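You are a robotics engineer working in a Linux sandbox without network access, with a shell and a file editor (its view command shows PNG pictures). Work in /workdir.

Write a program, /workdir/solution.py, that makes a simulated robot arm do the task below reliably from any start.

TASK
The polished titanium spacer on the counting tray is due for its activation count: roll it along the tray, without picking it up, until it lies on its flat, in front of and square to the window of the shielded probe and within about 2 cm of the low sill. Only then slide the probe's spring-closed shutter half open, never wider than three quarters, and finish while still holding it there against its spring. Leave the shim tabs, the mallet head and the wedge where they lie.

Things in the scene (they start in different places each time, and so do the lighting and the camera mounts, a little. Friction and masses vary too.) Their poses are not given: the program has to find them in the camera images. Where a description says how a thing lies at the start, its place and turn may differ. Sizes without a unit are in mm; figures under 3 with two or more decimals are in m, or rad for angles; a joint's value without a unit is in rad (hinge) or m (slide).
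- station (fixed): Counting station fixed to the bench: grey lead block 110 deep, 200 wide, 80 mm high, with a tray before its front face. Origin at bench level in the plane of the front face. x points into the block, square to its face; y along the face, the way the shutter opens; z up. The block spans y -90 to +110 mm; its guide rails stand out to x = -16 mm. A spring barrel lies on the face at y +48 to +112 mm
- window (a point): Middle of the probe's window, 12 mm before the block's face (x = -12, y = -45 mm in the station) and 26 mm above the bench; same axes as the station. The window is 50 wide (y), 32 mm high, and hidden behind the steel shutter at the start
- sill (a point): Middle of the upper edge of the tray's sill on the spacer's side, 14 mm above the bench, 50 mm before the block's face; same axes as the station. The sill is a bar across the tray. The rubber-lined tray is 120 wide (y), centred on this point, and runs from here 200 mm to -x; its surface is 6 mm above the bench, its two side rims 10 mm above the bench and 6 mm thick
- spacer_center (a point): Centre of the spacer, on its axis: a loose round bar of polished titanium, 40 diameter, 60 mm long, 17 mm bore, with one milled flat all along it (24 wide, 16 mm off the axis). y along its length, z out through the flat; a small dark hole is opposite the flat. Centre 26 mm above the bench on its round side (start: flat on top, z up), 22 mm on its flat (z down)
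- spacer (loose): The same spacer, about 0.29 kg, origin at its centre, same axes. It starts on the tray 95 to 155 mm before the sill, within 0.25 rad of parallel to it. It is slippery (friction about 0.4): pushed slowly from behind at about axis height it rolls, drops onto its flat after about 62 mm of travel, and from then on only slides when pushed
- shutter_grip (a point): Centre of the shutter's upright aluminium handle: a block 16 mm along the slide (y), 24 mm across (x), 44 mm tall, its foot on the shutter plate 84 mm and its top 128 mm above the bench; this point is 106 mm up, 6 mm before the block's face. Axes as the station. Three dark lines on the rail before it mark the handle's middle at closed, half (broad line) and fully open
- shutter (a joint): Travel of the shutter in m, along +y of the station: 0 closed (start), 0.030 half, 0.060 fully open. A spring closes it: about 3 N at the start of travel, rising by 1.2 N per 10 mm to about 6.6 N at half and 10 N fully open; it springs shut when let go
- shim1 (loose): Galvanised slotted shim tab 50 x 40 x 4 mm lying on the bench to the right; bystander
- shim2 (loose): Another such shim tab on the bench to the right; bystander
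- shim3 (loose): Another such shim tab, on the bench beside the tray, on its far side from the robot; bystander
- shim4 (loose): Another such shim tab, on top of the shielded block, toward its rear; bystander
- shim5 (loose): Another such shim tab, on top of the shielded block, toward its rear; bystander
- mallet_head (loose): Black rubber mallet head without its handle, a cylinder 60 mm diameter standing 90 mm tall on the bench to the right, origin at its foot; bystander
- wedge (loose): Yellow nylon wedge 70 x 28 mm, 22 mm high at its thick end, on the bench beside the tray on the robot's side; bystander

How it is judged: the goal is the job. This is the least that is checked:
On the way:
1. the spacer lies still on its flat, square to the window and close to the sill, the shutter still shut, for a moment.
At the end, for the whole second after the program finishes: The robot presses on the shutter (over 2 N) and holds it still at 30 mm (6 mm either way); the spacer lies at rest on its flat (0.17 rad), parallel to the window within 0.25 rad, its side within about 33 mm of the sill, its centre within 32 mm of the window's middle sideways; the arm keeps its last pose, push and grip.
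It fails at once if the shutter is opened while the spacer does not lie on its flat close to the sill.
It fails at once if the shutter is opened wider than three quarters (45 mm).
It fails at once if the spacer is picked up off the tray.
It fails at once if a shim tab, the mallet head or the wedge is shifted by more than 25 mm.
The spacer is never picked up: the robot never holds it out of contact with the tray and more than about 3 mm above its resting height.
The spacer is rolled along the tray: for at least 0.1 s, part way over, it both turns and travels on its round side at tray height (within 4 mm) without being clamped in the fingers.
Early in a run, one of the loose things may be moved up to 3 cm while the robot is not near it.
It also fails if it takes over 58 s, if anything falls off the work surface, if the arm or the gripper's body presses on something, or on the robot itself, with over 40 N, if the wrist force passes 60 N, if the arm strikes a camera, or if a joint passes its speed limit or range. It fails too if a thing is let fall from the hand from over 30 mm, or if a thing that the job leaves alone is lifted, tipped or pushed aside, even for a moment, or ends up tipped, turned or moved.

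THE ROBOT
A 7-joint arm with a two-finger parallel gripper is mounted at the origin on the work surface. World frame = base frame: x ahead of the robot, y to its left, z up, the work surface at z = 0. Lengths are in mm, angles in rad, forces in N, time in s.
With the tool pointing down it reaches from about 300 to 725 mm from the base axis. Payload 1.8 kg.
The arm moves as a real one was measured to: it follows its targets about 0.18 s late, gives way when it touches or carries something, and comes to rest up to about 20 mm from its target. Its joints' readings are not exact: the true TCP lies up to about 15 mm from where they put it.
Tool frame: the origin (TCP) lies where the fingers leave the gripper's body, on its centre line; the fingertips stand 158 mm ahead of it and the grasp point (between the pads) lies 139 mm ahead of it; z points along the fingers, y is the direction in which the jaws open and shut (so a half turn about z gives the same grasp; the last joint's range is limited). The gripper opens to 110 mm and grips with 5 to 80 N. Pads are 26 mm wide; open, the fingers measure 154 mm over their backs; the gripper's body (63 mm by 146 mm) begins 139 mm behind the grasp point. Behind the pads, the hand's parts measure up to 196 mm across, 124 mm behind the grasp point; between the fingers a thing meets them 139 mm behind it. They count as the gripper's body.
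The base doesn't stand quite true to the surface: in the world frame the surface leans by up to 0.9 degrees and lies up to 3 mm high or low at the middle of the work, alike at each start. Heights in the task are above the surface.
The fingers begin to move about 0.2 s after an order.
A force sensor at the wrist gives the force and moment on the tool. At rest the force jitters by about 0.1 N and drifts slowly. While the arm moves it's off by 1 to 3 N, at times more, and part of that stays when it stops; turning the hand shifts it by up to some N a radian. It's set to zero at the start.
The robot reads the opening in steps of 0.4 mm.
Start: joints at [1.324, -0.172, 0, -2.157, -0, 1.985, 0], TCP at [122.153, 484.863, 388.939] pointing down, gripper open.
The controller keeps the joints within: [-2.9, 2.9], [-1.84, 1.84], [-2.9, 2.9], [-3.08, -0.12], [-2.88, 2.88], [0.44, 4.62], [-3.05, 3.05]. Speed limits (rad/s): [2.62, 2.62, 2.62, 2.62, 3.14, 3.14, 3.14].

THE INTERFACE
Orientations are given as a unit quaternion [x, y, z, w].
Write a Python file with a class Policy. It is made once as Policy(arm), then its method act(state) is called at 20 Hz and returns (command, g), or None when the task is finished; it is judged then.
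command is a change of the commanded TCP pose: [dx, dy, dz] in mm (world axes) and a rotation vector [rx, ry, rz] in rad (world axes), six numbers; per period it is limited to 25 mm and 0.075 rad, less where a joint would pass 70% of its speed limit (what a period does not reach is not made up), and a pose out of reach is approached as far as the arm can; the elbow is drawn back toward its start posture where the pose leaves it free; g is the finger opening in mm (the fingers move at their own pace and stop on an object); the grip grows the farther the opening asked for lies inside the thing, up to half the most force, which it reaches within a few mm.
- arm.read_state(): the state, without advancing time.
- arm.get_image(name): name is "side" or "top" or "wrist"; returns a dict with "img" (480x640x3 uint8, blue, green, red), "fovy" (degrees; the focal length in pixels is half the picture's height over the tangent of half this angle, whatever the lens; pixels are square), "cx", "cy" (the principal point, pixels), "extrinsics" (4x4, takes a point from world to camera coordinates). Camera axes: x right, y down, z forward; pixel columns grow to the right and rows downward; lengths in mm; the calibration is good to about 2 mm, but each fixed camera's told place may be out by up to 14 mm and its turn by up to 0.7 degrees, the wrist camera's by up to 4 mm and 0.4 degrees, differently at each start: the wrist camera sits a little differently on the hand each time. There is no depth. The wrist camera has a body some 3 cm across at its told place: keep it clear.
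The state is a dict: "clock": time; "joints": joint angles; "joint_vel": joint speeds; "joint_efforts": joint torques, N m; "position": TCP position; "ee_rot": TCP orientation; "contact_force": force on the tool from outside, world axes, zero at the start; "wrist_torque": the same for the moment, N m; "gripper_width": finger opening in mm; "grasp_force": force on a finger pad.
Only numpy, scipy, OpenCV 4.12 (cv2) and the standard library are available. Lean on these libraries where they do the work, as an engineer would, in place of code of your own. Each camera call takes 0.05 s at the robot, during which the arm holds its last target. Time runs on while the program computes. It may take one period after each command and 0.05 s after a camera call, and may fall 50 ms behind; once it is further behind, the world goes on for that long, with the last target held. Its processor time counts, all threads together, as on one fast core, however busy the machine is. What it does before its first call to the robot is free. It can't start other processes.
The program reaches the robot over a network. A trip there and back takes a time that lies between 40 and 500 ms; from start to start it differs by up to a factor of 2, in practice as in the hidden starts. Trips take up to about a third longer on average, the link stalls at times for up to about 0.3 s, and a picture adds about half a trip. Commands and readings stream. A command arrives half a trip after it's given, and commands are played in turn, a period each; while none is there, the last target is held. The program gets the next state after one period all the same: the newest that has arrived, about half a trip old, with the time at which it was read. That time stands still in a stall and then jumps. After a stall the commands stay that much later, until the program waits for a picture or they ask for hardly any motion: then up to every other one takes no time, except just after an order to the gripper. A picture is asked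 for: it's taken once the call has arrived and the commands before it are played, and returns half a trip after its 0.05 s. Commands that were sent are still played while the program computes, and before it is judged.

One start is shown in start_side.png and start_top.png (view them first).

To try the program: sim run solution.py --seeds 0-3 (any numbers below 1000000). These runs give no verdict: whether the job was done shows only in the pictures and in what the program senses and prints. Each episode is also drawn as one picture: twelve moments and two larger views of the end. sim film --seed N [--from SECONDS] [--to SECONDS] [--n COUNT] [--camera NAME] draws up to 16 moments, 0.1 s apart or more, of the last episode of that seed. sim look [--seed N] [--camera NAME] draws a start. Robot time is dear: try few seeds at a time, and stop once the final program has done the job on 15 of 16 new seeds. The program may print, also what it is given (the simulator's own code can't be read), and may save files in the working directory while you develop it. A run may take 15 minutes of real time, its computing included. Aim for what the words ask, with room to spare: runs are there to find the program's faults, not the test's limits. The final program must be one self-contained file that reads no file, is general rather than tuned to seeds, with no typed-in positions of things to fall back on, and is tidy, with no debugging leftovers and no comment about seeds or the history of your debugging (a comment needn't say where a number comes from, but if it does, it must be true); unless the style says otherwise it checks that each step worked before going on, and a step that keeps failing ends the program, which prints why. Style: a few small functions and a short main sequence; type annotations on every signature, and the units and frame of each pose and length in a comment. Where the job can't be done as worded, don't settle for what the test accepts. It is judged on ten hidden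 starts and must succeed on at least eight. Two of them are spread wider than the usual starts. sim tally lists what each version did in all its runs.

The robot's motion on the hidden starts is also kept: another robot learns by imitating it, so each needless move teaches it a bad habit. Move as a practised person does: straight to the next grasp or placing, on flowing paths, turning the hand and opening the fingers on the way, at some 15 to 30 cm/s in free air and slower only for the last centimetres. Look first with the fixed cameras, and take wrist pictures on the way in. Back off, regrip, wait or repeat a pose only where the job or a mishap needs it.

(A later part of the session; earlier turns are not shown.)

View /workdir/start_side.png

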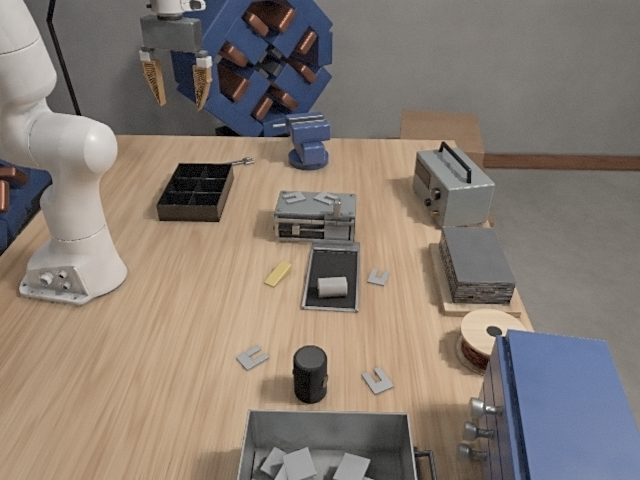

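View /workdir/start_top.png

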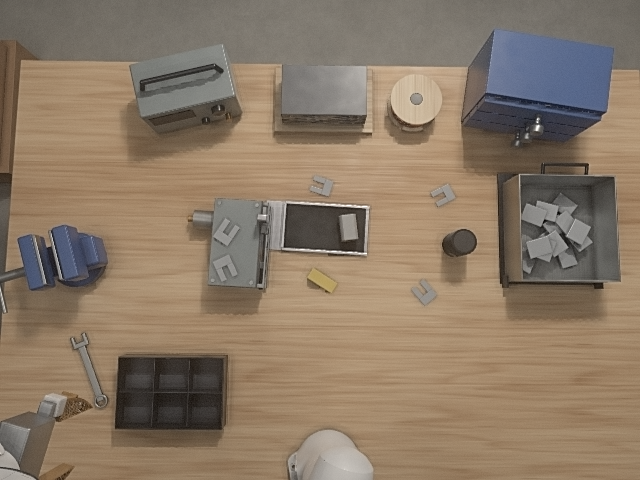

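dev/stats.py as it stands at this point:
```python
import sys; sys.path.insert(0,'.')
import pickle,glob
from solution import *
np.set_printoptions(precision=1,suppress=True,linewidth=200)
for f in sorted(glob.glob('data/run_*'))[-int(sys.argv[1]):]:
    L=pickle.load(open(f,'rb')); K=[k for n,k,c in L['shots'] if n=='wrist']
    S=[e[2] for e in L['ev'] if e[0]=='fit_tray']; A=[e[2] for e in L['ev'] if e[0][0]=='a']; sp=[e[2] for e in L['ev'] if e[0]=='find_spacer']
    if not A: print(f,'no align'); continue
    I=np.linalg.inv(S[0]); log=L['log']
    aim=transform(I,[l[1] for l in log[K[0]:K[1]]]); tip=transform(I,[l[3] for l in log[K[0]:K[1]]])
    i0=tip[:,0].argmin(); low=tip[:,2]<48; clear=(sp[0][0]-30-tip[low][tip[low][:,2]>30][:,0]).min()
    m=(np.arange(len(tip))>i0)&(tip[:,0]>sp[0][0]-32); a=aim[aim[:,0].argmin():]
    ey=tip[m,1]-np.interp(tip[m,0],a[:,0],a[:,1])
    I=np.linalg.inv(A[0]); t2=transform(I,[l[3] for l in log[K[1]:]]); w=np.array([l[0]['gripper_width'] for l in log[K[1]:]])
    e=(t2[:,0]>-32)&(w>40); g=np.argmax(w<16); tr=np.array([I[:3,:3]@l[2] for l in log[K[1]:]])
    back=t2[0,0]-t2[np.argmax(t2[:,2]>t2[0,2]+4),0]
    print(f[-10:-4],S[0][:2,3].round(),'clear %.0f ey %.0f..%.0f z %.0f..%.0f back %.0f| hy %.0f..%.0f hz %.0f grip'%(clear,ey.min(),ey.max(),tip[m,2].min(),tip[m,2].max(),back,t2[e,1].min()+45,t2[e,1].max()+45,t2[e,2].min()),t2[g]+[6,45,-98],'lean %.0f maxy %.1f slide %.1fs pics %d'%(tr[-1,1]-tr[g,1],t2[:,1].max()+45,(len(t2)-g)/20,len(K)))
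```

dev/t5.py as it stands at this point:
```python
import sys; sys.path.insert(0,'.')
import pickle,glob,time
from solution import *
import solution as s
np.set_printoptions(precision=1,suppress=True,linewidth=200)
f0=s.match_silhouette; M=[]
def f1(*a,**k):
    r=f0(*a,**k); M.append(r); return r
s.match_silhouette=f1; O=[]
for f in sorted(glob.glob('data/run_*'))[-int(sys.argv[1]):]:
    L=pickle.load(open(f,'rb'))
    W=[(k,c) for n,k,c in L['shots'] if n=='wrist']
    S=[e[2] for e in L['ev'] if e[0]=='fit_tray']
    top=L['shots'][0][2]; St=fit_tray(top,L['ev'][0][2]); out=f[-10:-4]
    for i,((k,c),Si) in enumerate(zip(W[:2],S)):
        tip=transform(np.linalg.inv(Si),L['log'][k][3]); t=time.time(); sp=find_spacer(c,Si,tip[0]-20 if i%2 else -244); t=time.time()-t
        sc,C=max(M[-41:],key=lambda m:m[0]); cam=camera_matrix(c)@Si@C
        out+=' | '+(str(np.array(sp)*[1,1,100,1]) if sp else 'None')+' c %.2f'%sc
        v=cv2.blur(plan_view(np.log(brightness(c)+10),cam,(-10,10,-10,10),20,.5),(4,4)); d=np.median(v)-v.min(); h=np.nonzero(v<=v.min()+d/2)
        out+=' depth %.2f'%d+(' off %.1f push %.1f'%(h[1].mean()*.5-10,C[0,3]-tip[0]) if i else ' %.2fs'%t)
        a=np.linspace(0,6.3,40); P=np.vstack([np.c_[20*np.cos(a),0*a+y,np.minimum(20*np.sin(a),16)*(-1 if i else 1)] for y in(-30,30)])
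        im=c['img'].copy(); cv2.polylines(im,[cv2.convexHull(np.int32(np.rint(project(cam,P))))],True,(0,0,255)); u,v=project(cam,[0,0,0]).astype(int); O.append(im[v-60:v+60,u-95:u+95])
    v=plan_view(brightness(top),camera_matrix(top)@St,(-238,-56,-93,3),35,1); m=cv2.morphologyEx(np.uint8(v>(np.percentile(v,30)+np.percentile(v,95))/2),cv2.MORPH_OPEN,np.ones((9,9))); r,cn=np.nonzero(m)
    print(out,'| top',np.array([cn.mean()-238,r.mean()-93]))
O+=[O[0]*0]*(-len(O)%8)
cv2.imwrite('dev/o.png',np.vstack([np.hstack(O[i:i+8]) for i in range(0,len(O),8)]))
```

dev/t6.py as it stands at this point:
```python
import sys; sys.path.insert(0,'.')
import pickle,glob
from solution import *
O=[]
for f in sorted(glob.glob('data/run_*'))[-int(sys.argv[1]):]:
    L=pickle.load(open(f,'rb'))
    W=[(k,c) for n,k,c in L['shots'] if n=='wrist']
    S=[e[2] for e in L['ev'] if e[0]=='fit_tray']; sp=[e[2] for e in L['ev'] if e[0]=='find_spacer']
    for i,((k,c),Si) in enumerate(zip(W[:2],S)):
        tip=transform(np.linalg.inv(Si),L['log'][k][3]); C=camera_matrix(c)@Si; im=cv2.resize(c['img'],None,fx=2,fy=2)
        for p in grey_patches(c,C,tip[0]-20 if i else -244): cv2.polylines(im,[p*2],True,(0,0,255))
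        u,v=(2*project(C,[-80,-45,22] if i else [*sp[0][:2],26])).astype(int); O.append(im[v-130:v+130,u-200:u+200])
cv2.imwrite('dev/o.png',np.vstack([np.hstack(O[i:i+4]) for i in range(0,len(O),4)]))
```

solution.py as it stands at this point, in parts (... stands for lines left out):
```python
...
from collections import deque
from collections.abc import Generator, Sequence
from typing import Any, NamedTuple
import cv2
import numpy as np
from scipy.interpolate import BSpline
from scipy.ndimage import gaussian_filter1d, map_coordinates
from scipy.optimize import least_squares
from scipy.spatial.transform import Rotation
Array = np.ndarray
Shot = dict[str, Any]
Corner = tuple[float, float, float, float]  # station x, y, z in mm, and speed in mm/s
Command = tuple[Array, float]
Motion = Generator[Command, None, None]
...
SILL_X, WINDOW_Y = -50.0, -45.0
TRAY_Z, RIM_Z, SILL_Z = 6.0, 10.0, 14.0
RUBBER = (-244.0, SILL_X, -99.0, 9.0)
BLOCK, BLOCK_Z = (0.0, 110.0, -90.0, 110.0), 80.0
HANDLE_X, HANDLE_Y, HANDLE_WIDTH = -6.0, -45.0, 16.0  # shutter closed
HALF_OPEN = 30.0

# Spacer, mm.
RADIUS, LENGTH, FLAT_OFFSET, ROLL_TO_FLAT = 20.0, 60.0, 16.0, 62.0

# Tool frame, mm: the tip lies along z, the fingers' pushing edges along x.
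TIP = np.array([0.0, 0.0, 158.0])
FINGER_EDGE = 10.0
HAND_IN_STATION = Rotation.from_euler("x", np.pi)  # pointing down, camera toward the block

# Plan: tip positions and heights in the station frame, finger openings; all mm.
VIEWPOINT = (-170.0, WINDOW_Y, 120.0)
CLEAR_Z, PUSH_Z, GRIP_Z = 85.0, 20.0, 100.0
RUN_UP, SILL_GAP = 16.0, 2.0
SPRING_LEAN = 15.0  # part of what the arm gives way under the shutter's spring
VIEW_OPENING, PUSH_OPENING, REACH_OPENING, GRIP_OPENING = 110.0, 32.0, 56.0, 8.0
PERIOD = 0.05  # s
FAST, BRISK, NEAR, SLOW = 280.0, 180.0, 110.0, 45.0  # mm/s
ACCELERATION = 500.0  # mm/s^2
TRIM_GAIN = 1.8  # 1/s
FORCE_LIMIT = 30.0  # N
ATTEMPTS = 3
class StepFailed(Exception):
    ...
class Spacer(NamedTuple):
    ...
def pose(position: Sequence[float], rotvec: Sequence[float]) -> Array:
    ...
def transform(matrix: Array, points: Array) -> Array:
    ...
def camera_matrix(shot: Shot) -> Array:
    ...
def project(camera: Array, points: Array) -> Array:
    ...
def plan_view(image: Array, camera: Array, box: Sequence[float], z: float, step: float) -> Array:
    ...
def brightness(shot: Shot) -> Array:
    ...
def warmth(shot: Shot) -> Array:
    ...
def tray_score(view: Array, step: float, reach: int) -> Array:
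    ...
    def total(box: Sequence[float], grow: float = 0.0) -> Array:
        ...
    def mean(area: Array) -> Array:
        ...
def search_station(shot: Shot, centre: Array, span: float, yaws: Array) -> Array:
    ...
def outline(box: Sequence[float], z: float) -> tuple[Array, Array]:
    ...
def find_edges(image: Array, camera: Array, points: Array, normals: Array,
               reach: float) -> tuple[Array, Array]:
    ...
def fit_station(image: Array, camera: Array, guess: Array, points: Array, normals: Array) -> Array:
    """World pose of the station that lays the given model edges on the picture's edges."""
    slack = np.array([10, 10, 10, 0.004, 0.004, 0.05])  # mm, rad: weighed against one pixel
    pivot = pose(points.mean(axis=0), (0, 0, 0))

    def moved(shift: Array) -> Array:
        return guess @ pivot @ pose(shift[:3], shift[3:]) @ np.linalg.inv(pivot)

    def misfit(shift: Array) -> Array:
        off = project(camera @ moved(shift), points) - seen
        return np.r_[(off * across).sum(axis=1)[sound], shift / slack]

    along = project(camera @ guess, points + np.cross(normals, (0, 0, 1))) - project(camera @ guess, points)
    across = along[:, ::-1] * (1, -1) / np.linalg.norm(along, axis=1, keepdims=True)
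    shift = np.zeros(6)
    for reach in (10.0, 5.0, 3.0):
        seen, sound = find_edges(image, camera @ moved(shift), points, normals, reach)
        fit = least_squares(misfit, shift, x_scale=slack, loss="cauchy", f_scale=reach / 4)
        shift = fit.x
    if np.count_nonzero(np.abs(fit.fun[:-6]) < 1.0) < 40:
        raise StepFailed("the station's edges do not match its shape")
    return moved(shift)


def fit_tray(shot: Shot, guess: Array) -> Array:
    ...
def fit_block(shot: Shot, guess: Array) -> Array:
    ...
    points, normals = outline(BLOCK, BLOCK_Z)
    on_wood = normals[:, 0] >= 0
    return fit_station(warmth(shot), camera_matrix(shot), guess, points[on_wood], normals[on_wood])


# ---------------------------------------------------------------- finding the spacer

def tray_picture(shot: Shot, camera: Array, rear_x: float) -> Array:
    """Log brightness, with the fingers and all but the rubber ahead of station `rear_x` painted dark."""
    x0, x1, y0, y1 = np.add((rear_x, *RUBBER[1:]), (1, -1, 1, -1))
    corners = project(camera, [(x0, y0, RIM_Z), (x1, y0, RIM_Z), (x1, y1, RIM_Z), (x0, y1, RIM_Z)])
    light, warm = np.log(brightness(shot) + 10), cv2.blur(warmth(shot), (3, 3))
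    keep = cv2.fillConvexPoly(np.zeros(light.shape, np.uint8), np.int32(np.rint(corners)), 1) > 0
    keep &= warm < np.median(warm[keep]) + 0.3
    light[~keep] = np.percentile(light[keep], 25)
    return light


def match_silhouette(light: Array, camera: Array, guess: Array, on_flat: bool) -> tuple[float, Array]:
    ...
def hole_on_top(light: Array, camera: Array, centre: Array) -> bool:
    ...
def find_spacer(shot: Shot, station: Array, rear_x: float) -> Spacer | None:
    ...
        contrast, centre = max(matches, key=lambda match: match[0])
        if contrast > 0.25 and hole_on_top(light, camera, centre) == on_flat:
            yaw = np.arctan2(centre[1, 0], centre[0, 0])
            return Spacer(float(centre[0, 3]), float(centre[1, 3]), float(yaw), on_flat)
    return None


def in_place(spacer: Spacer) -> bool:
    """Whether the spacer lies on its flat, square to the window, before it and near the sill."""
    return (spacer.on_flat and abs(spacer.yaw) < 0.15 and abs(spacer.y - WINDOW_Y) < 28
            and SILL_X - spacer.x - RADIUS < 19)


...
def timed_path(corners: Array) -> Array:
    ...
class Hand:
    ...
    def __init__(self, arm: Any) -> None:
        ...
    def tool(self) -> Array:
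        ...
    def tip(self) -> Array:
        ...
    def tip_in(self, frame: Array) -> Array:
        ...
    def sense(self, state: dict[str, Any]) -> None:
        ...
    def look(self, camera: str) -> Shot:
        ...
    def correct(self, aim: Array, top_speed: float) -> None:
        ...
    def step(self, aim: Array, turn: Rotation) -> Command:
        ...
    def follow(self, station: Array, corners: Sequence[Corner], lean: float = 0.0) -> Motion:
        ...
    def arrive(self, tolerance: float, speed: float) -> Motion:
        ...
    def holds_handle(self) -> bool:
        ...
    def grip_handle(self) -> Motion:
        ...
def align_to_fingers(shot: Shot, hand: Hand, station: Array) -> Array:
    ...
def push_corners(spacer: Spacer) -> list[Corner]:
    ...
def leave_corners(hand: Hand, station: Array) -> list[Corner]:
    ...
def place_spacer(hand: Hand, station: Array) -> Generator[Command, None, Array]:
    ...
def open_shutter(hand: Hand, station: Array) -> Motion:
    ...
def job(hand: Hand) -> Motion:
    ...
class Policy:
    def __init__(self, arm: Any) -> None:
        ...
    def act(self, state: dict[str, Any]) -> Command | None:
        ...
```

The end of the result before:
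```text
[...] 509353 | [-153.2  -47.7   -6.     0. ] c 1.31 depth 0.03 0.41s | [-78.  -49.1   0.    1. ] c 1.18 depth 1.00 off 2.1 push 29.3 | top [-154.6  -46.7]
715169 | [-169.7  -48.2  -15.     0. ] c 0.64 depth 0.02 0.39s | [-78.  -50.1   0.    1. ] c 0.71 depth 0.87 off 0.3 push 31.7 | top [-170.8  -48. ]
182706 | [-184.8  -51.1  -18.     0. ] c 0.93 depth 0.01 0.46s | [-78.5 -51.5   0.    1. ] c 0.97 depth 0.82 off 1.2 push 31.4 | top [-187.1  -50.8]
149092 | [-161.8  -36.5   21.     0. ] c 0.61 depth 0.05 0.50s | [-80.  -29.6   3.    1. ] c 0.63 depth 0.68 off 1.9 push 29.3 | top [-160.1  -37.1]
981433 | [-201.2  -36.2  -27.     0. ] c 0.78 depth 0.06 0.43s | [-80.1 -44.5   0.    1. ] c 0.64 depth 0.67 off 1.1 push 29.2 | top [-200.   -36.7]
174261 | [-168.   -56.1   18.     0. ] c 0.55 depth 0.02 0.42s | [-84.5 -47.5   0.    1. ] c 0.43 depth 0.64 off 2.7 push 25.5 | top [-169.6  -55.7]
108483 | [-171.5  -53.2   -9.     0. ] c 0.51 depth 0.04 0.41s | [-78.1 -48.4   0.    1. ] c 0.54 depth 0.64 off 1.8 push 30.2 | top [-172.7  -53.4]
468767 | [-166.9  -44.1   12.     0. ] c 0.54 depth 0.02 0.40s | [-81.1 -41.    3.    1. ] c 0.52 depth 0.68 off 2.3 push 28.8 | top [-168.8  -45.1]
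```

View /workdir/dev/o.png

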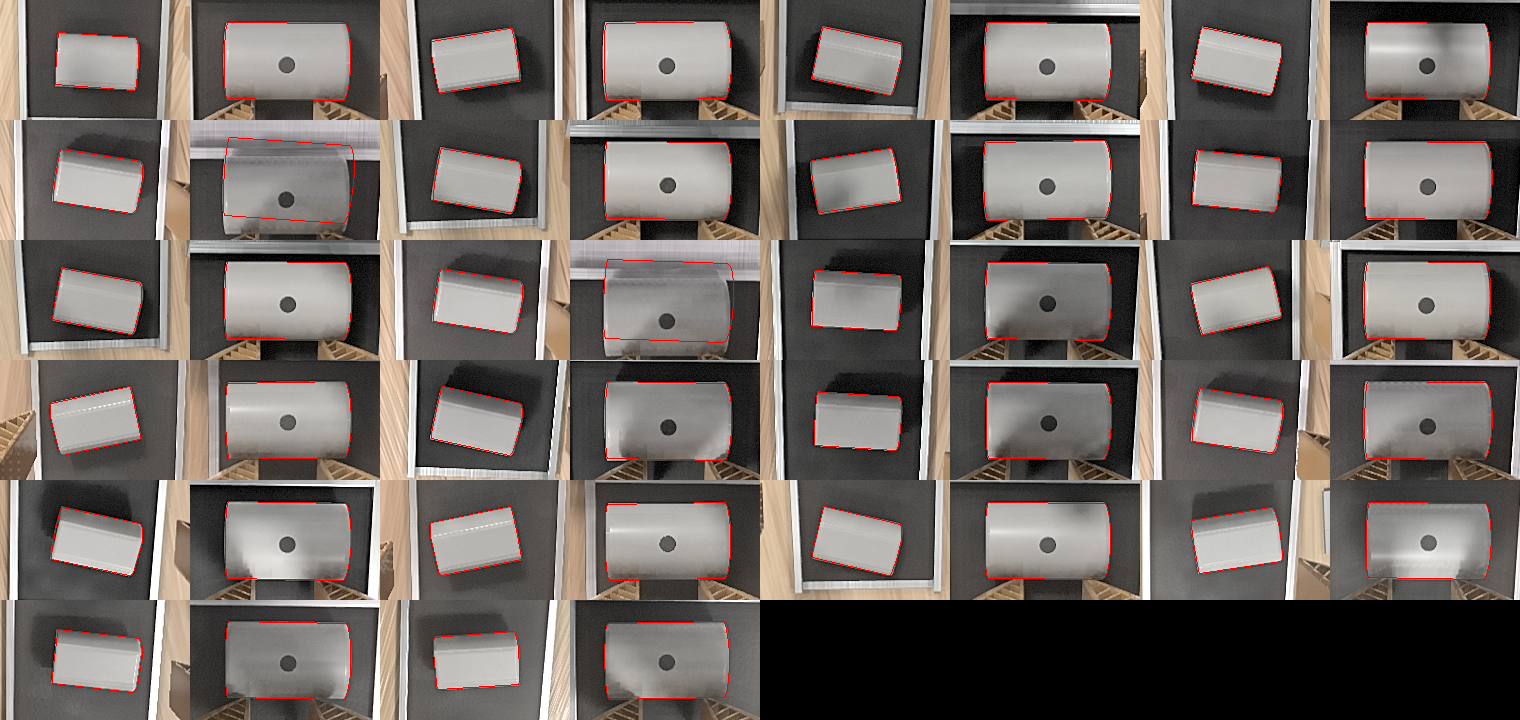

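```bash
cd /workdir; python3 - <<'E'
s=open('solution.py').read()
a=s.index("def tray_picture"); b=s.index("def in_place")
s=s[:a]+'''def rubber_mask(shot: Shot, camera: Array, rear_x: float) -> Array:
    """1 on the pixels over the rubber ahead of station `rear_x` that no finger hides, else 0."""
    x0, x1, y0, y1 = np.add((rear_x, *RUBBER[1:]), (1, -1, 1, -1))
    corners = project(camera, [(x0, y0, RIM_Z), (x1, y0, RIM_Z), (x1, y1, RIM_Z), (x0, y1, RIM_Z)])
    warm = cv2.blur(warmth(shot), (3, 3))
    mask = cv2.fillConvexPoly(np.zeros_like(warm), np.int32(np.rint(corners)), 1)
    return mask * (warm < np.median(warm[mask > 0]) + 0.3)


def match_silhouette(contrast: Array, camera: Array, guess: Array) -> tuple[float, Array]:
    """Slide the spacer's silhouette about a station pose; returns the best score and its pose."""
    turn = np.linspace(0, 2 * np.pi, 36)
    ends = [(RADIUS * np.cos(t), y, RADIUS * np.sin(t)) for t in turn for y in (-LENGTH / 2, LENGTH / 2)]
    half, reach = 80, 20  # pixels
    middle = project(camera, guess[:3, 3])
    hull = cv2.convexHull(np.int32(np.rint(project(camera @ guess, ends) - middle + half)))
    shape = cv2.fillConvexPoly(np.zeros((2 * half + 1,) * 2, np.float32), hull, 1)
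    window = cv2.getRectSubPix(contrast, (2 * (half + reach) + 1,) * 2, tuple(middle))
    _, score, _, pixel = cv2.minMaxLoc(cv2.matchTemplate(window, shape, cv2.TM_CCORR))
    shift = np.linalg.solve(camera @ guess[:, (0, 1, 3)], np.r_[middle + pixel - reach, 1])
    return score / cv2.arcLength(hull, True), guess @ pose((*shift[:2] / shift[2], 0), (0, 0, 0))


def hole_on_top(light: Array, camera: Array, centre: Array) -> bool:
    """Whether the dark hole shows on top of the spacer with this station pose (z up).

    It may be a little forward: the fingers can hold the spacer tilted until they leave it.
    """
    box, step = (-12.0, 12.0, -10.0, 10.0), 0.5
    top = cv2.blur(plan_view(light, camera @ centre, box, TRAY_Z + FLAT_OFFSET + RADIUS - AXIS_Z, step), (4, 4))
    depth = np.median(top) - top.min()
    _, columns = np.nonzero(top <= top.min() + depth / 2)
    return bool(depth > 0.4 and -3.5 < box[0] + columns.mean() * step < 7)


def find_spacer(shot: Shot, station: Array, rear_x: float) -> Spacer | None:
    """The spacer, if it is to be seen on the rubber ahead of station `rear_x`."""
    camera = camera_matrix(shot) @ station
    light, mask = np.log(brightness(shot) + 10), rubber_mask(shot, camera, rear_x)
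    view = plan_view(mask * (light - np.percentile(light[mask > 0], 25)), camera, RUBBER, AXIS_Z, 1.0)
    _, _, _, (column, row) = cv2.minMaxLoc(cv2.blur(view, (int(2 * RADIUS), int(LENGTH))))
    brightest = (RUBBER[0] + column, RUBBER[2] + row, AXIS_Z)
    around = cv2.GaussianBlur(mask * light, (0, 0), 2.5) / (cv2.GaussianBlur(mask, (0, 0), 2.5) + 1e-6)
    contrast = mask * (light - around)
    matches = [match_silhouette(contrast, camera, pose(brightest, (0, 0, yaw)))
               for yaw in np.linspace(-0.56, 0.56, 29)]
    score, centre = max(matches, key=lambda match: match[0])
    if score < 0.15:
        return None
    yaw = np.arctan2(centre[1, 0], centre[0, 0])
    return Spacer(float(centre[0, 3]), float(centre[1, 3]), float(yaw), hole_on_top(light, camera, centre))


'''+s[b:]
s=s.replace("20.0, 60.0, 16.0, 62.0\n","20.0, 60.0, 16.0, 62.0\nAXIS_Z = TRAY_Z + (RADIUS + FLAT_OFFSET) / 2  # midway between lying round and lying on the flat\nHOLE_Z = TRAY_Z + FLAT_OFFSET + RADIUS  # when it lies on the flat\n").replace("TRAY_Z + FLAT_OFFSET + RADIUS - AXIS_Z","HOLE_Z - AXIS_Z")
open('solution.py','w').write(s)
E
sed -i 's/M\[-41:\]/M[-29:]/; s/(-10,10,-10,10),20,/(-10,10,-10,10),18,/' dev/t5.py; python3 dev/t5.py 22
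```

View /workdir/dev/o.png

```text
663148 | [-188.   -46.8   -4.     0. ] c 0.85 depth 0.14 0.14s | [-83.5 -42.1   0.    1. ] c 0.47 depth 0.64 off 1.4 push 29.4 | top [-186.5  -47. ]
252596 | [-156.9  -37.3   12.     0. ] c 1.04 depth 0.01 0.11s | [-82.5 -34.1   0.    1. ] c 0.85 depth 0.81 off 0.6 push 29.7 | top [-154.5  -36.5]
073958 | [-200.9  -46.5  -16.     0. ] c 1.15 depth 0.12 0.09s | [-73.5 -43.5   0.    1. ] c 1.32 depth 0.74 off 0.5 push 31.1 | top [-197.4  -48.8]
173529 | [-169.8  -40.2  -24.     0. ] c 1.19 depth 0.04 0.10s | [-80.5 -46.1   0.    1. ] c 1.01 depth 0.89 off 1.0 push 27.8 | top [-168.3  -40.8]
860202 | [-169.8  -48.2  -16.     0. ] c 0.60 depth 0.02 0.09s | [-60.2 -46.3  -4.    0. ] c 0.17 depth 0.88 off -6.9 push 39.5 | top [-170.8  -48. ]
708236 | [-203.9  -47.5  -24.     0. ] c 1.05 depth 0.04 0.09s | [-72.5 -45.6   0.    1. ] c 1.26 depth 0.95 off 1.1 push 33.6 | top [-200.7  -48. ]
382239 | [-189.  -38.   16.    0.] c 1.04 depth 0.26 0.09s | [-73. -42.   4.   1.] c 0.98 depth 0.81 off -0.3 push 30.6 | top [-187.4  -38.3]
529605 | [-146.2  -42.7   -8.     0. ] c 1.03 depth 0.01 0.11s | [-81.5 -47.1   0.    1. ] c 0.86 depth 0.90 off 0.3 push 30.2 | top [-146.1  -42.9]
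466802 | [-203.8  -47.4  -24.     0. ] c 1.00 depth 0.04 0.09s | [-74.  -45.6   0.    1. ] c 1.30 depth 0.90 off 1.0 push 34.1 | top [-200.7  -48. ]
670525 | [-169.8  -48.2  -16.     0. ] c 0.60 depth 0.02 0.10s | [-60.2 -46.8  -8.    0. ] c 0.18 depth 0.89 off -7.3 push 40.3 | top [-170.8  -48. ]
164383 | [-153.3  -47.5   -8.     0. ] c 1.15 depth 0.14 0.10s | [-78.5 -48.6   0.    1. ] c 1.06 depth 1.03 off 1.9 push 29.5 | top [-154.6  -46.7]
249773 | [-175.7  -52.7   16.     0. ] c 1.04 depth 0.22 0.10s | [-75.  -36.6   0.    1. ] c 0.74 depth 0.83 off 0.5 push 29.1 | top [-173.4  -52.6]
455425 | [-162.8  -36.3   20.     0. ] c 0.66 depth 0.04 0.12s | [-81.5 -28.1   0.    1. ] c 0.48 depth 0.61 off 2.1 push 30.6 | top [-160.1  -37.1]
488767 | [-197.8  -37.1  -16.     0. ] c 0.94 depth 0.02 0.10s | [-80.5 -45.1   0.    1. ] c 1.02 depth 1.06 off 0.4 push 27.6 | top [-198.3  -36.6]
509353 | [-154.   -47.7   -8.     0. ] c 1.10 depth 0.03 0.10s | [-78.  -49.6   0.    1. ] c 0.98 depth 1.01 off 2.1 push 29.3 | top [-154.6  -46.7]
715169 | [-169.9  -48.2  -16.     0. ] c 0.63 depth 0.03 0.12s | [-78.  -49.6   0.    1. ] c 0.58 depth 0.87 off 0.4 push 31.7 | top [-170.8  -48. ]
182706 | [-185.6  -50.4  -20.     0. ] c 0.90 depth 0.01 0.11s | [-78.5 -51.5   0.    1. ] c 0.92 depth 0.82 off 1.2 push 31.4 | top [-187.1  -50.8]
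149092 | [-162.8  -36.5   20.     0. ] c 0.67 depth 0.04 0.11s | [-80.  -29.1   0.    1. ] c 0.48 depth 0.67 off 1.9 push 29.3 | top [-160.1  -37.1]
981433 | [-202.2  -36.2  -24.     0. ] c 0.79 depth 0.04 0.10s | [-80.  -44.6   0.    1. ] c 0.54 depth 0.67 off 1.1 push 29.3 | top [-200.   -36.7]
174261 | [-168.7  -56.2   20.     0. ] c 0.52 depth 0.01 0.10s | [-84.5 -47.5   0.    1. ] c 0.40 depth 0.64 off 2.7 push 25.5 | top [-169.6  -55.7]
108483 | [-171.5  -52.7   -8.     0. ] c 0.52 depth 0.02 0.10s | [-77.6 -48.4   0.    1. ] c 0.46 depth 0.64 off 1.3 push 30.7 | top [-172.7  -53.4]
468767 | [-167.6  -44.1   12.     0. ] c 0.51 depth 0.02 0.10s | [-81.  -40.9   0.    1. ] c 0.44 depth 0.69 off 2.2 push 28.9 | top [-168.8  -45.1]
```

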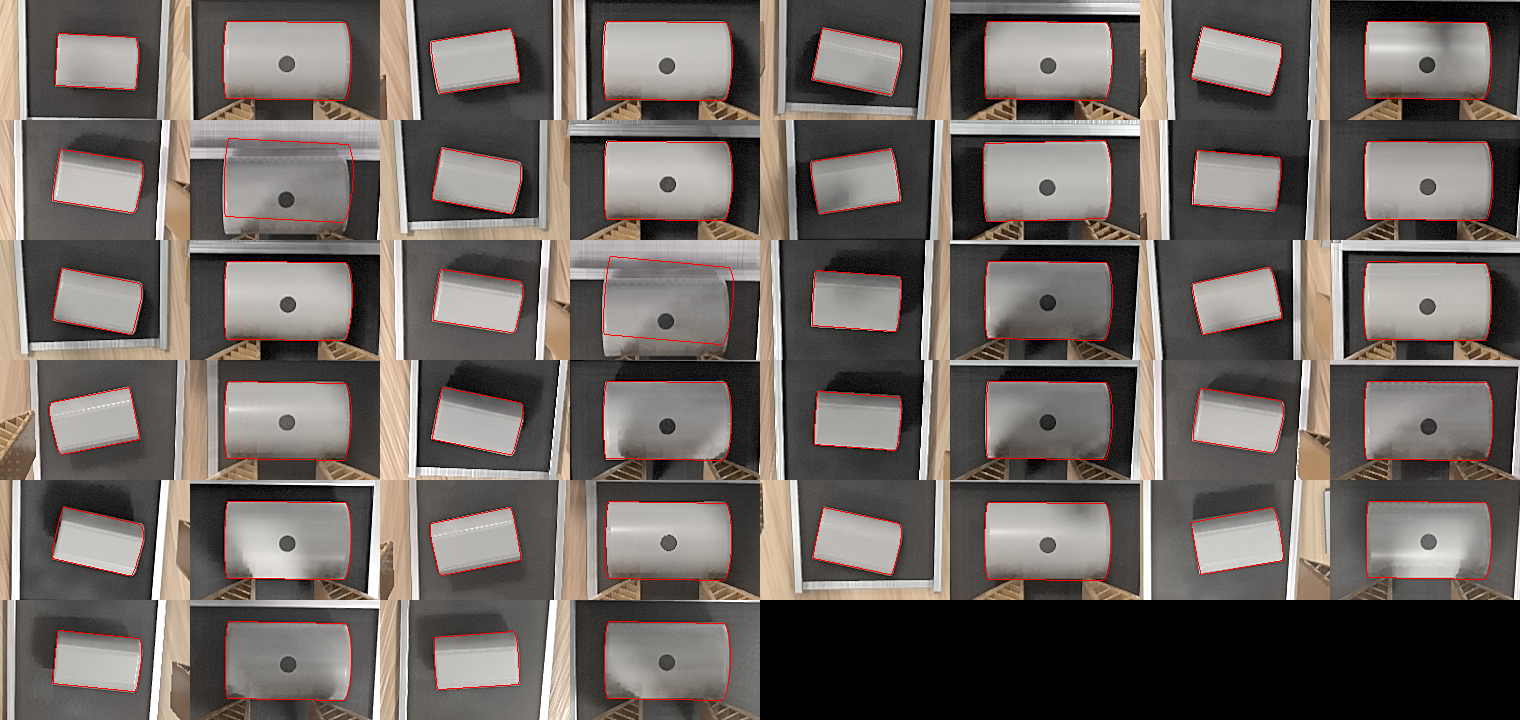

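```bash
cd /workdir; python3 - <<'E'
s=open('solution.py').read()
a="    _, _, _, (column, row) = cv2.minMaxLoc(cv2.blur(view, (int(2 * RADIUS), int(LENGTH))))\n"
assert a in s
s=s.replace(a,"    view = cv2.blur(view, (int(2 * RADIUS), int(LENGTH)), borderType=cv2.BORDER_CONSTANT)\n    _, _, _, (column, row) = cv2.minMaxLoc(view)\n")
open('solution.py','w').write(s)
E
python3 dev/t5.py 22 | cut -c1-150; cat solution.py dev/tail.py > dev/dbg.py; sim run dev/dbg.py --seeds 14,17-23 | grep -v -e fit_ -e drawn -e printed; python3 dev/stats.py 8; python3 dev/t5.py 8
```

```text
663148 | [-188.   -46.8   -4.     0. ] c 0.85 depth 0.14 0.11s | [-83.5 -42.1   0.    1. ] c 0.47 depth 0.64 off 1.4 push 29.4 | top [-186.5  -47. ]
252596 | [-156.9  -37.3   12.     0. ] c 1.04 depth 0.01 0.10s | [-82.5 -34.1   0.    1. ] c 0.85 depth 0.81 off 0.6 push 29.7 | top [-154.5  -36.5]
073958 | [-200.9  -46.5  -16.     0. ] c 1.15 depth 0.12 0.12s | [-73.5 -43.5   0.    1. ] c 1.32 depth 0.74 off 0.5 push 31.1 | top [-197.4  -48.8]
173529 | [-169.8  -40.2  -24.     0. ] c 1.19 depth 0.04 0.10s | [-80.5 -46.1   0.    1. ] c 1.01 depth 0.89 off 1.0 push 27.8 | top [-168.3  -40.8]
860202 | [-169.8  -48.2  -16.     0. ] c 0.60 depth 0.02 0.11s | [-68.  -45.6   0.    1. ] c 0.41 depth 0.83 off 0.9 push 31.7 | top [-170.8  -48. ]
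708236 | [-203.9  -47.5  -24.     0. ] c 1.05 depth 0.04 0.09s | [-72.5 -45.6   0.    1. ] c 1.26 depth 0.95 off 1.1 push 33.6 | top [-200.7  -48. ]
382239 | [-189.  -38.   16.    0.] c 1.04 depth 0.26 0.10s | [-73. -42.   4.   1.] c 0.98 depth 0.81 off -0.3 push 30.6 | top [-187.4  -38.3]
529605 | [-146.2  -42.7   -8.     0. ] c 1.03 depth 0.01 0.12s | [-81.5 -47.1   0.    1. ] c 0.86 depth 0.90 off 0.3 push 30.2 | top [-146.1  -42.9]
466802 | [-203.8  -47.4  -24.     0. ] c 1.00 depth 0.04 0.14s | [-74.  -45.6   0.    1. ] c 1.30 depth 0.90 off 1.0 push 34.1 | top [-200.7  -48. ]
670525 | [-169.8  -48.2  -16.     0. ] c 0.60 depth 0.02 0.13s | [-68.5 -46.1   0.    1. ] c 0.40 depth 0.87 off 0.6 push 32.0 | top [-170.8  -48. ]
164383 | [-153.3  -47.5   -8.     0. ] c 1.15 depth 0.14 0.14s | [-78.5 -48.6   0.    1. ] c 1.06 depth 1.03 off 1.9 push 29.5 | top [-154.6  -46.7]
249773 | [-175.7  -52.7   16.     0. ] c 1.04 depth 0.22 0.14s | [-75.  -36.6   0.    1. ] c 0.74 depth 0.83 off 0.5 push 29.1 | top [-173.4  -52.6]
455425 | [-162.8  -36.3   20.     0. ] c 0.66 depth 0.04 0.13s | [-81.5 -28.1   0.    1. ] c 0.48 depth 0.61 off 2.1 push 30.6 | top [-160.1  -37.1]
488767 | [-197.8  -37.1  -16.     0. ] c 0.94 depth 0.02 0.14s | [-80.5 -45.1   0.    1. ] c 1.02 depth 1.06 off 0.4 push 27.6 | top [-198.3  -36.6]
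509353 | [-154.   -47.7   -8.     0. ] c 1.10 depth 0.03 0.14s | [-78.  -49.6   0.    1. ] c 0.98 depth 1.01 off 2.1 push 29.3 | top [-154.6  -46.7]
715169 | [-169.9  -48.2  -16.     0. ] c 0.63 depth 0.03 0.14s | [-78.  -49.6   0.    1. ] c 0.58 depth 0.87 off 0.4 push 31.7 | top [-170.8  -48. ]
182706 | [-185.6  -50.4  -20.     0. ] c 0.90 depth 0.01 0.14s | [-78.5 -51.5   0.    1. ] c 0.92 depth 0.82 off 1.2 push 31.4 | top [-187.1  -50.8]
149092 | [-162.8  -36.5   20.     0. ] c 0.67 depth 0.04 0.14s | [-80.  -29.1   0.    1. ] c 0.48 depth 0.67 off 1.9 push 29.3 | top [-160.1  -37.1]
981433 | [-202.2  -36.2  -24.     0. ] c 0.79 depth 0.04 0.14s | [-80.  -44.6   0.    1. ] c 0.54 depth 0.67 off 1.1 push 29.3 | top [-200.   -36.7]
174261 | [-168.7  -56.2   20.     0. ] c 0.52 depth 0.01 0.14s | [-84.5 -47.5   0.    1. ] c 0.40 depth 0.64 off 2.7 push 25.5 | top [-169.6  -55.7]
108483 | [-171.5  -52.7   -8.     0. ] c 0.52 depth 0.02 0.14s | [-77.6 -48.4   0.    1. ] c 0.46 depth 0.64 off 1.3 push 30.7 | top [-172.7  -53.4]
468767 | [-167.6  -44.1   12.     0. ] c 0.51 depth 0.02 0.13s | [-81.  -40.9   0.    1. ] c 0.44 depth 0.69 off 2.2 push 28.9 | top [-168.8  -45.1]
seed 14: ran (12.93 s, 0.33 s of it while the program computed)
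  peaks (forces smoothed over 0.04 s; joint_speed as a share of its limit): {'wrist_N': 8.02, 'joint_speed': 0.31}
    t=3.7 spacer gap 97.6 y 0.9 yaw 0.120 flat False
    t=7.9 spacer gap 10.0 y 1.6 yaw 0.000 flat True
        align_to_fingers [543.2  18.6   5.9] [1.821 0.003 0.014] tip [-109.2    1.4   19.7]
        align_to_fingers [543.2  18.2   2.1] [ 1.818 -0.002 -0.005] tip [ -6.5  29.4 105. ]
    /workdir/data/run_1799216914414180512.pkl F [ 7.   2.1 -4.4] grip 40.0 14.0
seed 17: ran (14.36 s, 0.27 s of it while the program computed)
  peaks (forces smoothed over 0.04 s; joint_speed as a share of its limit): {'wrist_N': 7.4, 'joint_speed': 0.25}
    t=3.5 spacer gap 123.8 y -3.0 yaw 0.040 flat False
    t=8.5 spacer gap 4.0 y 3.4 yaw 0.000 flat True
        align_to_fingers [524.3  20.1   8.2] [ 1.471 -0.002  0.015] tip [-106.9    2.    19.1]
        align_to_fingers [522.7  20.    4.9] [ 1.471  0.    -0.009] tip [ -4.7  27.6 105.6]
    /workdir/data/run_1799216918931719923.pkl F [ 6.5 -0.4 -2.2] grip 40.0 14.0
seed 18: ran (13.71 s, 0.3 s of it while the program computed)
  peaks (forces smoothed over 0.04 s; joint_speed as a share of its limit): {'wrist_N': 8.15, 'joint_speed': 0.24}
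    t=3.8 spacer gap 77.2 y 0.5 yaw 0.040 flat False
    t=7.4 spacer gap 11.0 y 2.9 yaw 0.000 flat True
        align_to_fingers [459.5  -1.4   8. ] [ 1.274 -0.011  0.009] tip [-109.5    2.6   17.4]
        align_to_fingers [458.8  -1.3   5.3] [ 1.272 -0.007 -0.007] tip [-10.4  29.2 103.9]
    /workdir/data/run_1799216919699487222.pkl F [ 6.6 -3.1 -3.8] grip 40.0 13.6
seed 19: ran (13.52 s, 0.3 s of it while the program computed)
  peaks (forces smoothed over 0.04 s; joint_speed as a share of its limit): {'wrist_N': 7.45, 'joint_speed': 0.18}
    t=2.8 spacer gap 117.4 y 4.6 yaw 0.000 flat False
    t=7.8 spacer gap 11.0 y 1.0 yaw 0.000 flat True
        align_to_fingers [463.4 223.6   8.7] [ 1.257 -0.013  0.032] tip [-110.    -2.5   19.9]
        align_to_fingers [464.3 223.6   2.8] [ 1.254 -0.006  0.009] tip [ -3.1  30.3 105.1]
    /workdir/data/run_1799216920408012018.pkl F [ 6.5 -3.6 -1.4] grip 40.0 14.0
seed 20: ran (14.32 s, 0.23 s of it while the program computed)
  peaks (forces smoothed over 0.04 s; joint_speed as a share of its limit): {'wrist_N': 7.27, 'joint_speed': 0.27}
    t=3.9 spacer gap 111.6 y -9.0 yaw 0.240 flat False
    t=8.4 spacer gap 11.5 y -0.1 yaw 0.000 flat True
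        align_to_fingers [565.8  28.4   6.1] [ 1.584e+00 -1.000e-03  0.000e+00] tip [-112.2    2.3   18.3]
        align_to_fingers [565.6  28.4   3. ] [ 1.583 -0.002 -0.004] tip [ -5.1  28.9 107.1]
    /workdir/data/run_1799216947585508492.pkl F [ 5.8  0.5 -1.6] grip 40.0 14.0
seed 21: ran (13.62 s, 0.33 s of it while the program computed)
  peaks (forces smoothed over 0.04 s; joint_speed as a share of its limit): {'wrist_N': 8.07, 'joint_speed': 0.21}
    t=3.4 spacer gap 97.8 y 9.5 yaw -0.200 flat False
    t=7.5 spacer gap 8.0 y 0.4 yaw 0.000 flat True
        align_to_fingers [468.5  31.6   7.5] [ 1.282 -0.013  0.019] tip [-110.5   -2.    18.6]
        align_to_fingers [469.   31.2   3.7] [ 1.279 -0.006 -0.006] tip [ -9.7  30.6 102.5]
    /workdir/data/run_1799216952952597397.pkl F [ 6.8 -2.8 -3.3] grip 40.0 14.0
seed 22: ran (15.55 s, 0.26 s of it while the program computed)
  peaks (forces smoothed over 0.04 s; joint_speed as a share of its limit): {'wrist_N': 7.66, 'joint_speed': 0.29}
    t=4.2 spacer gap 109.0 y 9.2 yaw 0.160 flat False
    t=9.5 spacer gap 7.5 y 7.5 yaw 0.000 flat True
        align_to_fingers [606.2 -47.2   2.7] [ 1.678e+00 -1.000e-03  3.000e-03] tip [-106.2    6.7   20. ]
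        align_to_fingers [ 6.067e+02 -4.750e+01  2.000e-01] [ 1.675 -0.002 -0.008] tip [ -5.1  30.3 103.2]
    /workdir/data/run_1799216954292631357.pkl F [ 6.9  1.4 -3. ] grip 40.0 14.0
seed 23: ran (14.27 s, 0.32 s of it while the program computed)
  peaks (forces smoothed over 0.04 s; joint_speed as a share of its limit): {'wrist_N': 7.22, 'joint_speed': 0.25}
    t=3.8 spacer gap 97.2 y 8.0 yaw -0.160 flat False
    t=8.0 spacer gap 11.6 y -0.4 yaw 0.000 flat True
        align_to_fingers [621.1  14.2   7.7] [ 1.295e+00 -1.000e-03 -1.000e-03] tip [-110.8   -2.9   18.6]
        align_to_fingers [621.1  14.3   4.1] [ 1.293e+00 -1.000e-03 -3.000e-03] tip [ -2.9  29.6 101.1]
    /workdir/data/run_1799216955822729328.pkl F [ 7.2 -1.4 -1.7] grip 40.0 14.0
8 run
180512 [488.  54.] clear 14 ey -8..1 z 16..21 back 13| hy -7..-4 hz 99 grip [ 0.7 -0.6  2.2] lean 14 maxy 29.4 slide 1.2s pics 3
719923 [484.  72.] clear 14 ey -7..1 z 16..22 back 14| hy 2..3 hz 101 grip [3.3 1.6 3.1] lean 18 maxy 29.1 slide 2.0s pics 3
487222 [432.  57.] clear 15 ey -3..3 z 19..20 back 15| hy -5..-2 hz 101 grip [-3.3 -2.4  2.3] lean 22 maxy 30.0 slide 2.2s pics 3
012018 [436. 283.] clear 16 ey -3..6 z 18..21 back 8| hy 2..5 hz 97 grip [ 5.2  1.2 -0.1] lean 18 maxy 29.3 slide 1.9s pics 3
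508492 [519.  75.] clear 16 ey -8..3 z 16..21 back 14| hy -4..-2 hz 104 grip [ 1.  -1.1  5.7] lean 19 maxy 29.1 slide 1.9s pics 3
597397 [441.  90.] clear 16 ey -1..3 z 19..22 back 16| hy -6..-4 hz 98 grip [-1.8 -1.8 -0.8] lean 23 maxy 29.9 slide 2.1s pics 3
631357 [556.  -5.] clear 13 ey -10..4 z 16..22 back 9| hy -16..-3 hz 95 grip [ 1.3 -1.2  1.9] lean 15 maxy 29.8 slide 1.2s pics 3
729328 [592.  72.] clear 18 ey -2..3 z 18..24 back 14| hy -2..0 hz 97 grip [ 2.9 -0.7 -0.7] lean 23 maxy 29.6 slide 2.2s pics 3
180512 | [-167.6  -44.1   12.     0. ] c 0.51 depth 0.02 0.14s | [-80.  -43.4   0.    1. ] c 0.45 depth 0.70 off 1.3 push 29.2 | top [-168.8  -45.1]
719923 | [-193.8  -48.     4.     0. ] c 1.13 depth 0.05 0.14s | [-74.  -41.6   0.    1. ] c 1.20 depth 0.89 off 1.4 push 32.9 | top [-191.2  -48. ]
487222 | [-147.2  -44.5    4.     0. ] c 1.07 depth 0.09 0.14s | [-81.  -42.1   0.    1. ] c 0.89 depth 0.93 off 1.4 push 28.5 | top [-147.1  -44.4]
012018 | [-187.4  -40.4    0.     0. ] c 0.96 depth 0.01 0.14s | [-81. -44.   0.   1.] c 0.62 depth 0.85 off 2.5 push 29.0 | top [-188.5  -41. ]
508492 | [-181.6  -54.    24.     0. ] c 0.80 depth 0.01 0.14s | [-81.5 -45.1   0.    1. ] c 0.53 depth 0.85 off 0.1 push 30.7 | top [-181.4  -54.4]
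597397 | [-167.8  -35.5  -20.     0. ] c 1.22 depth 0.04 0.14s | [-78.  -44.6   0.    1. ] c 0.80 depth 0.74 off 0.5 push 32.5 | top [-166.4  -36.3]
631357 | [-179.   -35.8   16.     0. ] c 0.98 depth 0.14 0.14s | [-77.5 -37.5   0.    1. ] c 0.77 depth 0.81 off 0.4 push 28.7 | top [-176.5  -36.1]
729328 | [-167.2  -37.   -16.     0. ] c 0.72 depth 0.08 0.14s | [-81.6 -45.4   0.    1. ] c 0.78 depth 0.86 off 0.1 push 29.3 | top [-166.8  -39.6]
```

```bash
cd /workdir; cat > dev/t7.py <<'E'
import sys; sys.path.insert(0,'.')
import pickle,glob,types,numpy as np,cv2
np.set_printoptions(precision=1,suppress=True,linewidth=220)
Ls=[pickle.load(open(f,'rb')) for f in sorted(glob.glob('data/run_*'))]
Ls=[L for L in Ls if any(e[0]=='fit_block' for e in L['ev'])]
src=open('solution.py').read()
for sl in (0.004,0.002,0.001,0.0005):
    s=types.ModuleType('s'); exec(src.replace('0.004, 0.004',f'{sl}, {sl}'),s.__dict__); D=[];T=[];Z=[]
    for L in Ls:
        W=[c for n,k,c in L['shots'] if n=='wrist']; S1=s.fit_tray(W[0],L['ev'][1][2]); S2=s.fit_tray(W[1],S1); S3=s.fit_block(W[2],S2)
        D.append(s.transform(np.linalg.inv(S3)@S2,[-6,-15,100])-[-6,-15,100]); T.append([s.Rotation.from_matrix(S[:3,:3]).as_euler('zyx')[1:]*1000 for S in(S1,S3)])
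        Z.append(s.transform(np.linalg.inv(S2)@S1,[-105,-45,20])-[-105,-45,20])
    print(sl,'handle',np.mean(D,0),np.std(D,0),np.abs(D).max(0),'push',np.mean(Z,0),np.std(Z,0),'tilt',np.mean(T,0).ravel(),np.std(T,0).ravel())
out=[]
for L in Ls:
    shot=L['shots'][0][2]; S=L['ev'][0][2]; y0=np.arctan2(S[1,0],S[0,0]); c=s.transform(S,[-147,-45,0])
    light=np.log(s.brightness(shot)+10); im=np.dstack([light,s.warmth(shot),np.ones_like(light)]); good=bad=flip=0
    for yaw in np.linspace(0,2*np.pi,64,endpoint=False):
        F=s.pose((500,0,0),(0,0,yaw)); sc=s.tray_score(s.plan_view(im,s.camera_matrix(shot)@F,(-620,620)*2,10,4),4,85)
        p=s.transform(np.linalg.inv(F),c)[:2]/4+85; X,Y=np.meshgrid(np.arange(171),np.arange(171)); near=np.hypot(X-p[0],Y-p[1])<12
        d=abs((yaw-y0+np.pi)%(2*np.pi)-np.pi); bad=max(bad,sc[~near].max())
        if near.any():
            if d<.3: good=max(good,sc[near].max())
            else: flip=max(flip,sc[near].max())
    out.append((good,flip,bad))
print((np.array(out).T*100).round().astype(int))
E
python3 dev/t7.py
```

```text
0.004 handle [-1.4  1.7  4. ] [0.7 0.7 1.1] [2.7 4.  6.9] push [-2.5 -0.5 -1.1] [0.4 0.8 0.7] tilt [-8.6 10.6 -6.3 -4.3] [9.6 7.8 7.3 5.7]
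0.002 handle [-1.6  1.5  4.6] [0.8 0.4 1. ] [2.8 2.8 7.2] push [-2.5 -0.5 -1. ] [0.4 0.8 0.7] tilt [-3.1 11.9 -1.3 -3.6] [6.9 8.  5.5 6.1]
0.001 handle [-0.9  1.5  4.9] [0.8 0.3 1.5] [2.8 2.2 8.7] push [-2.4 -0.5 -1.4] [0.4 0.8 0.9] tilt [-1.4  8.2 -0.9  5.1] [ 3.3 10.1  3.1 10.2]
0.0005 handle [-0.4  1.5  3.9] [0.2 0.4 0.4] [1.  2.2 4.6] push [-2.2 -0.6 -2.2] [0.5 0.8 0.4] tilt [-0.   0.1 -0.1  0. ] [0.  0.  0.  0.1]
[[34 30 28 34 45 21 28 37 35 22 33 30 35 37 31 33 19 34 17 27 21 41 24 34 22 28 33]
 [15 11 10 12 13  4  8 16 13  8  9 10 13 16 11  9  3 13  4 11  6 18  5 13  4  8 13]
 [14 11 11 11 21 10 12 16 16  9 12 12 16 16 12 12  8 13  8 12  9 17 10 15 10 10 13]]
```

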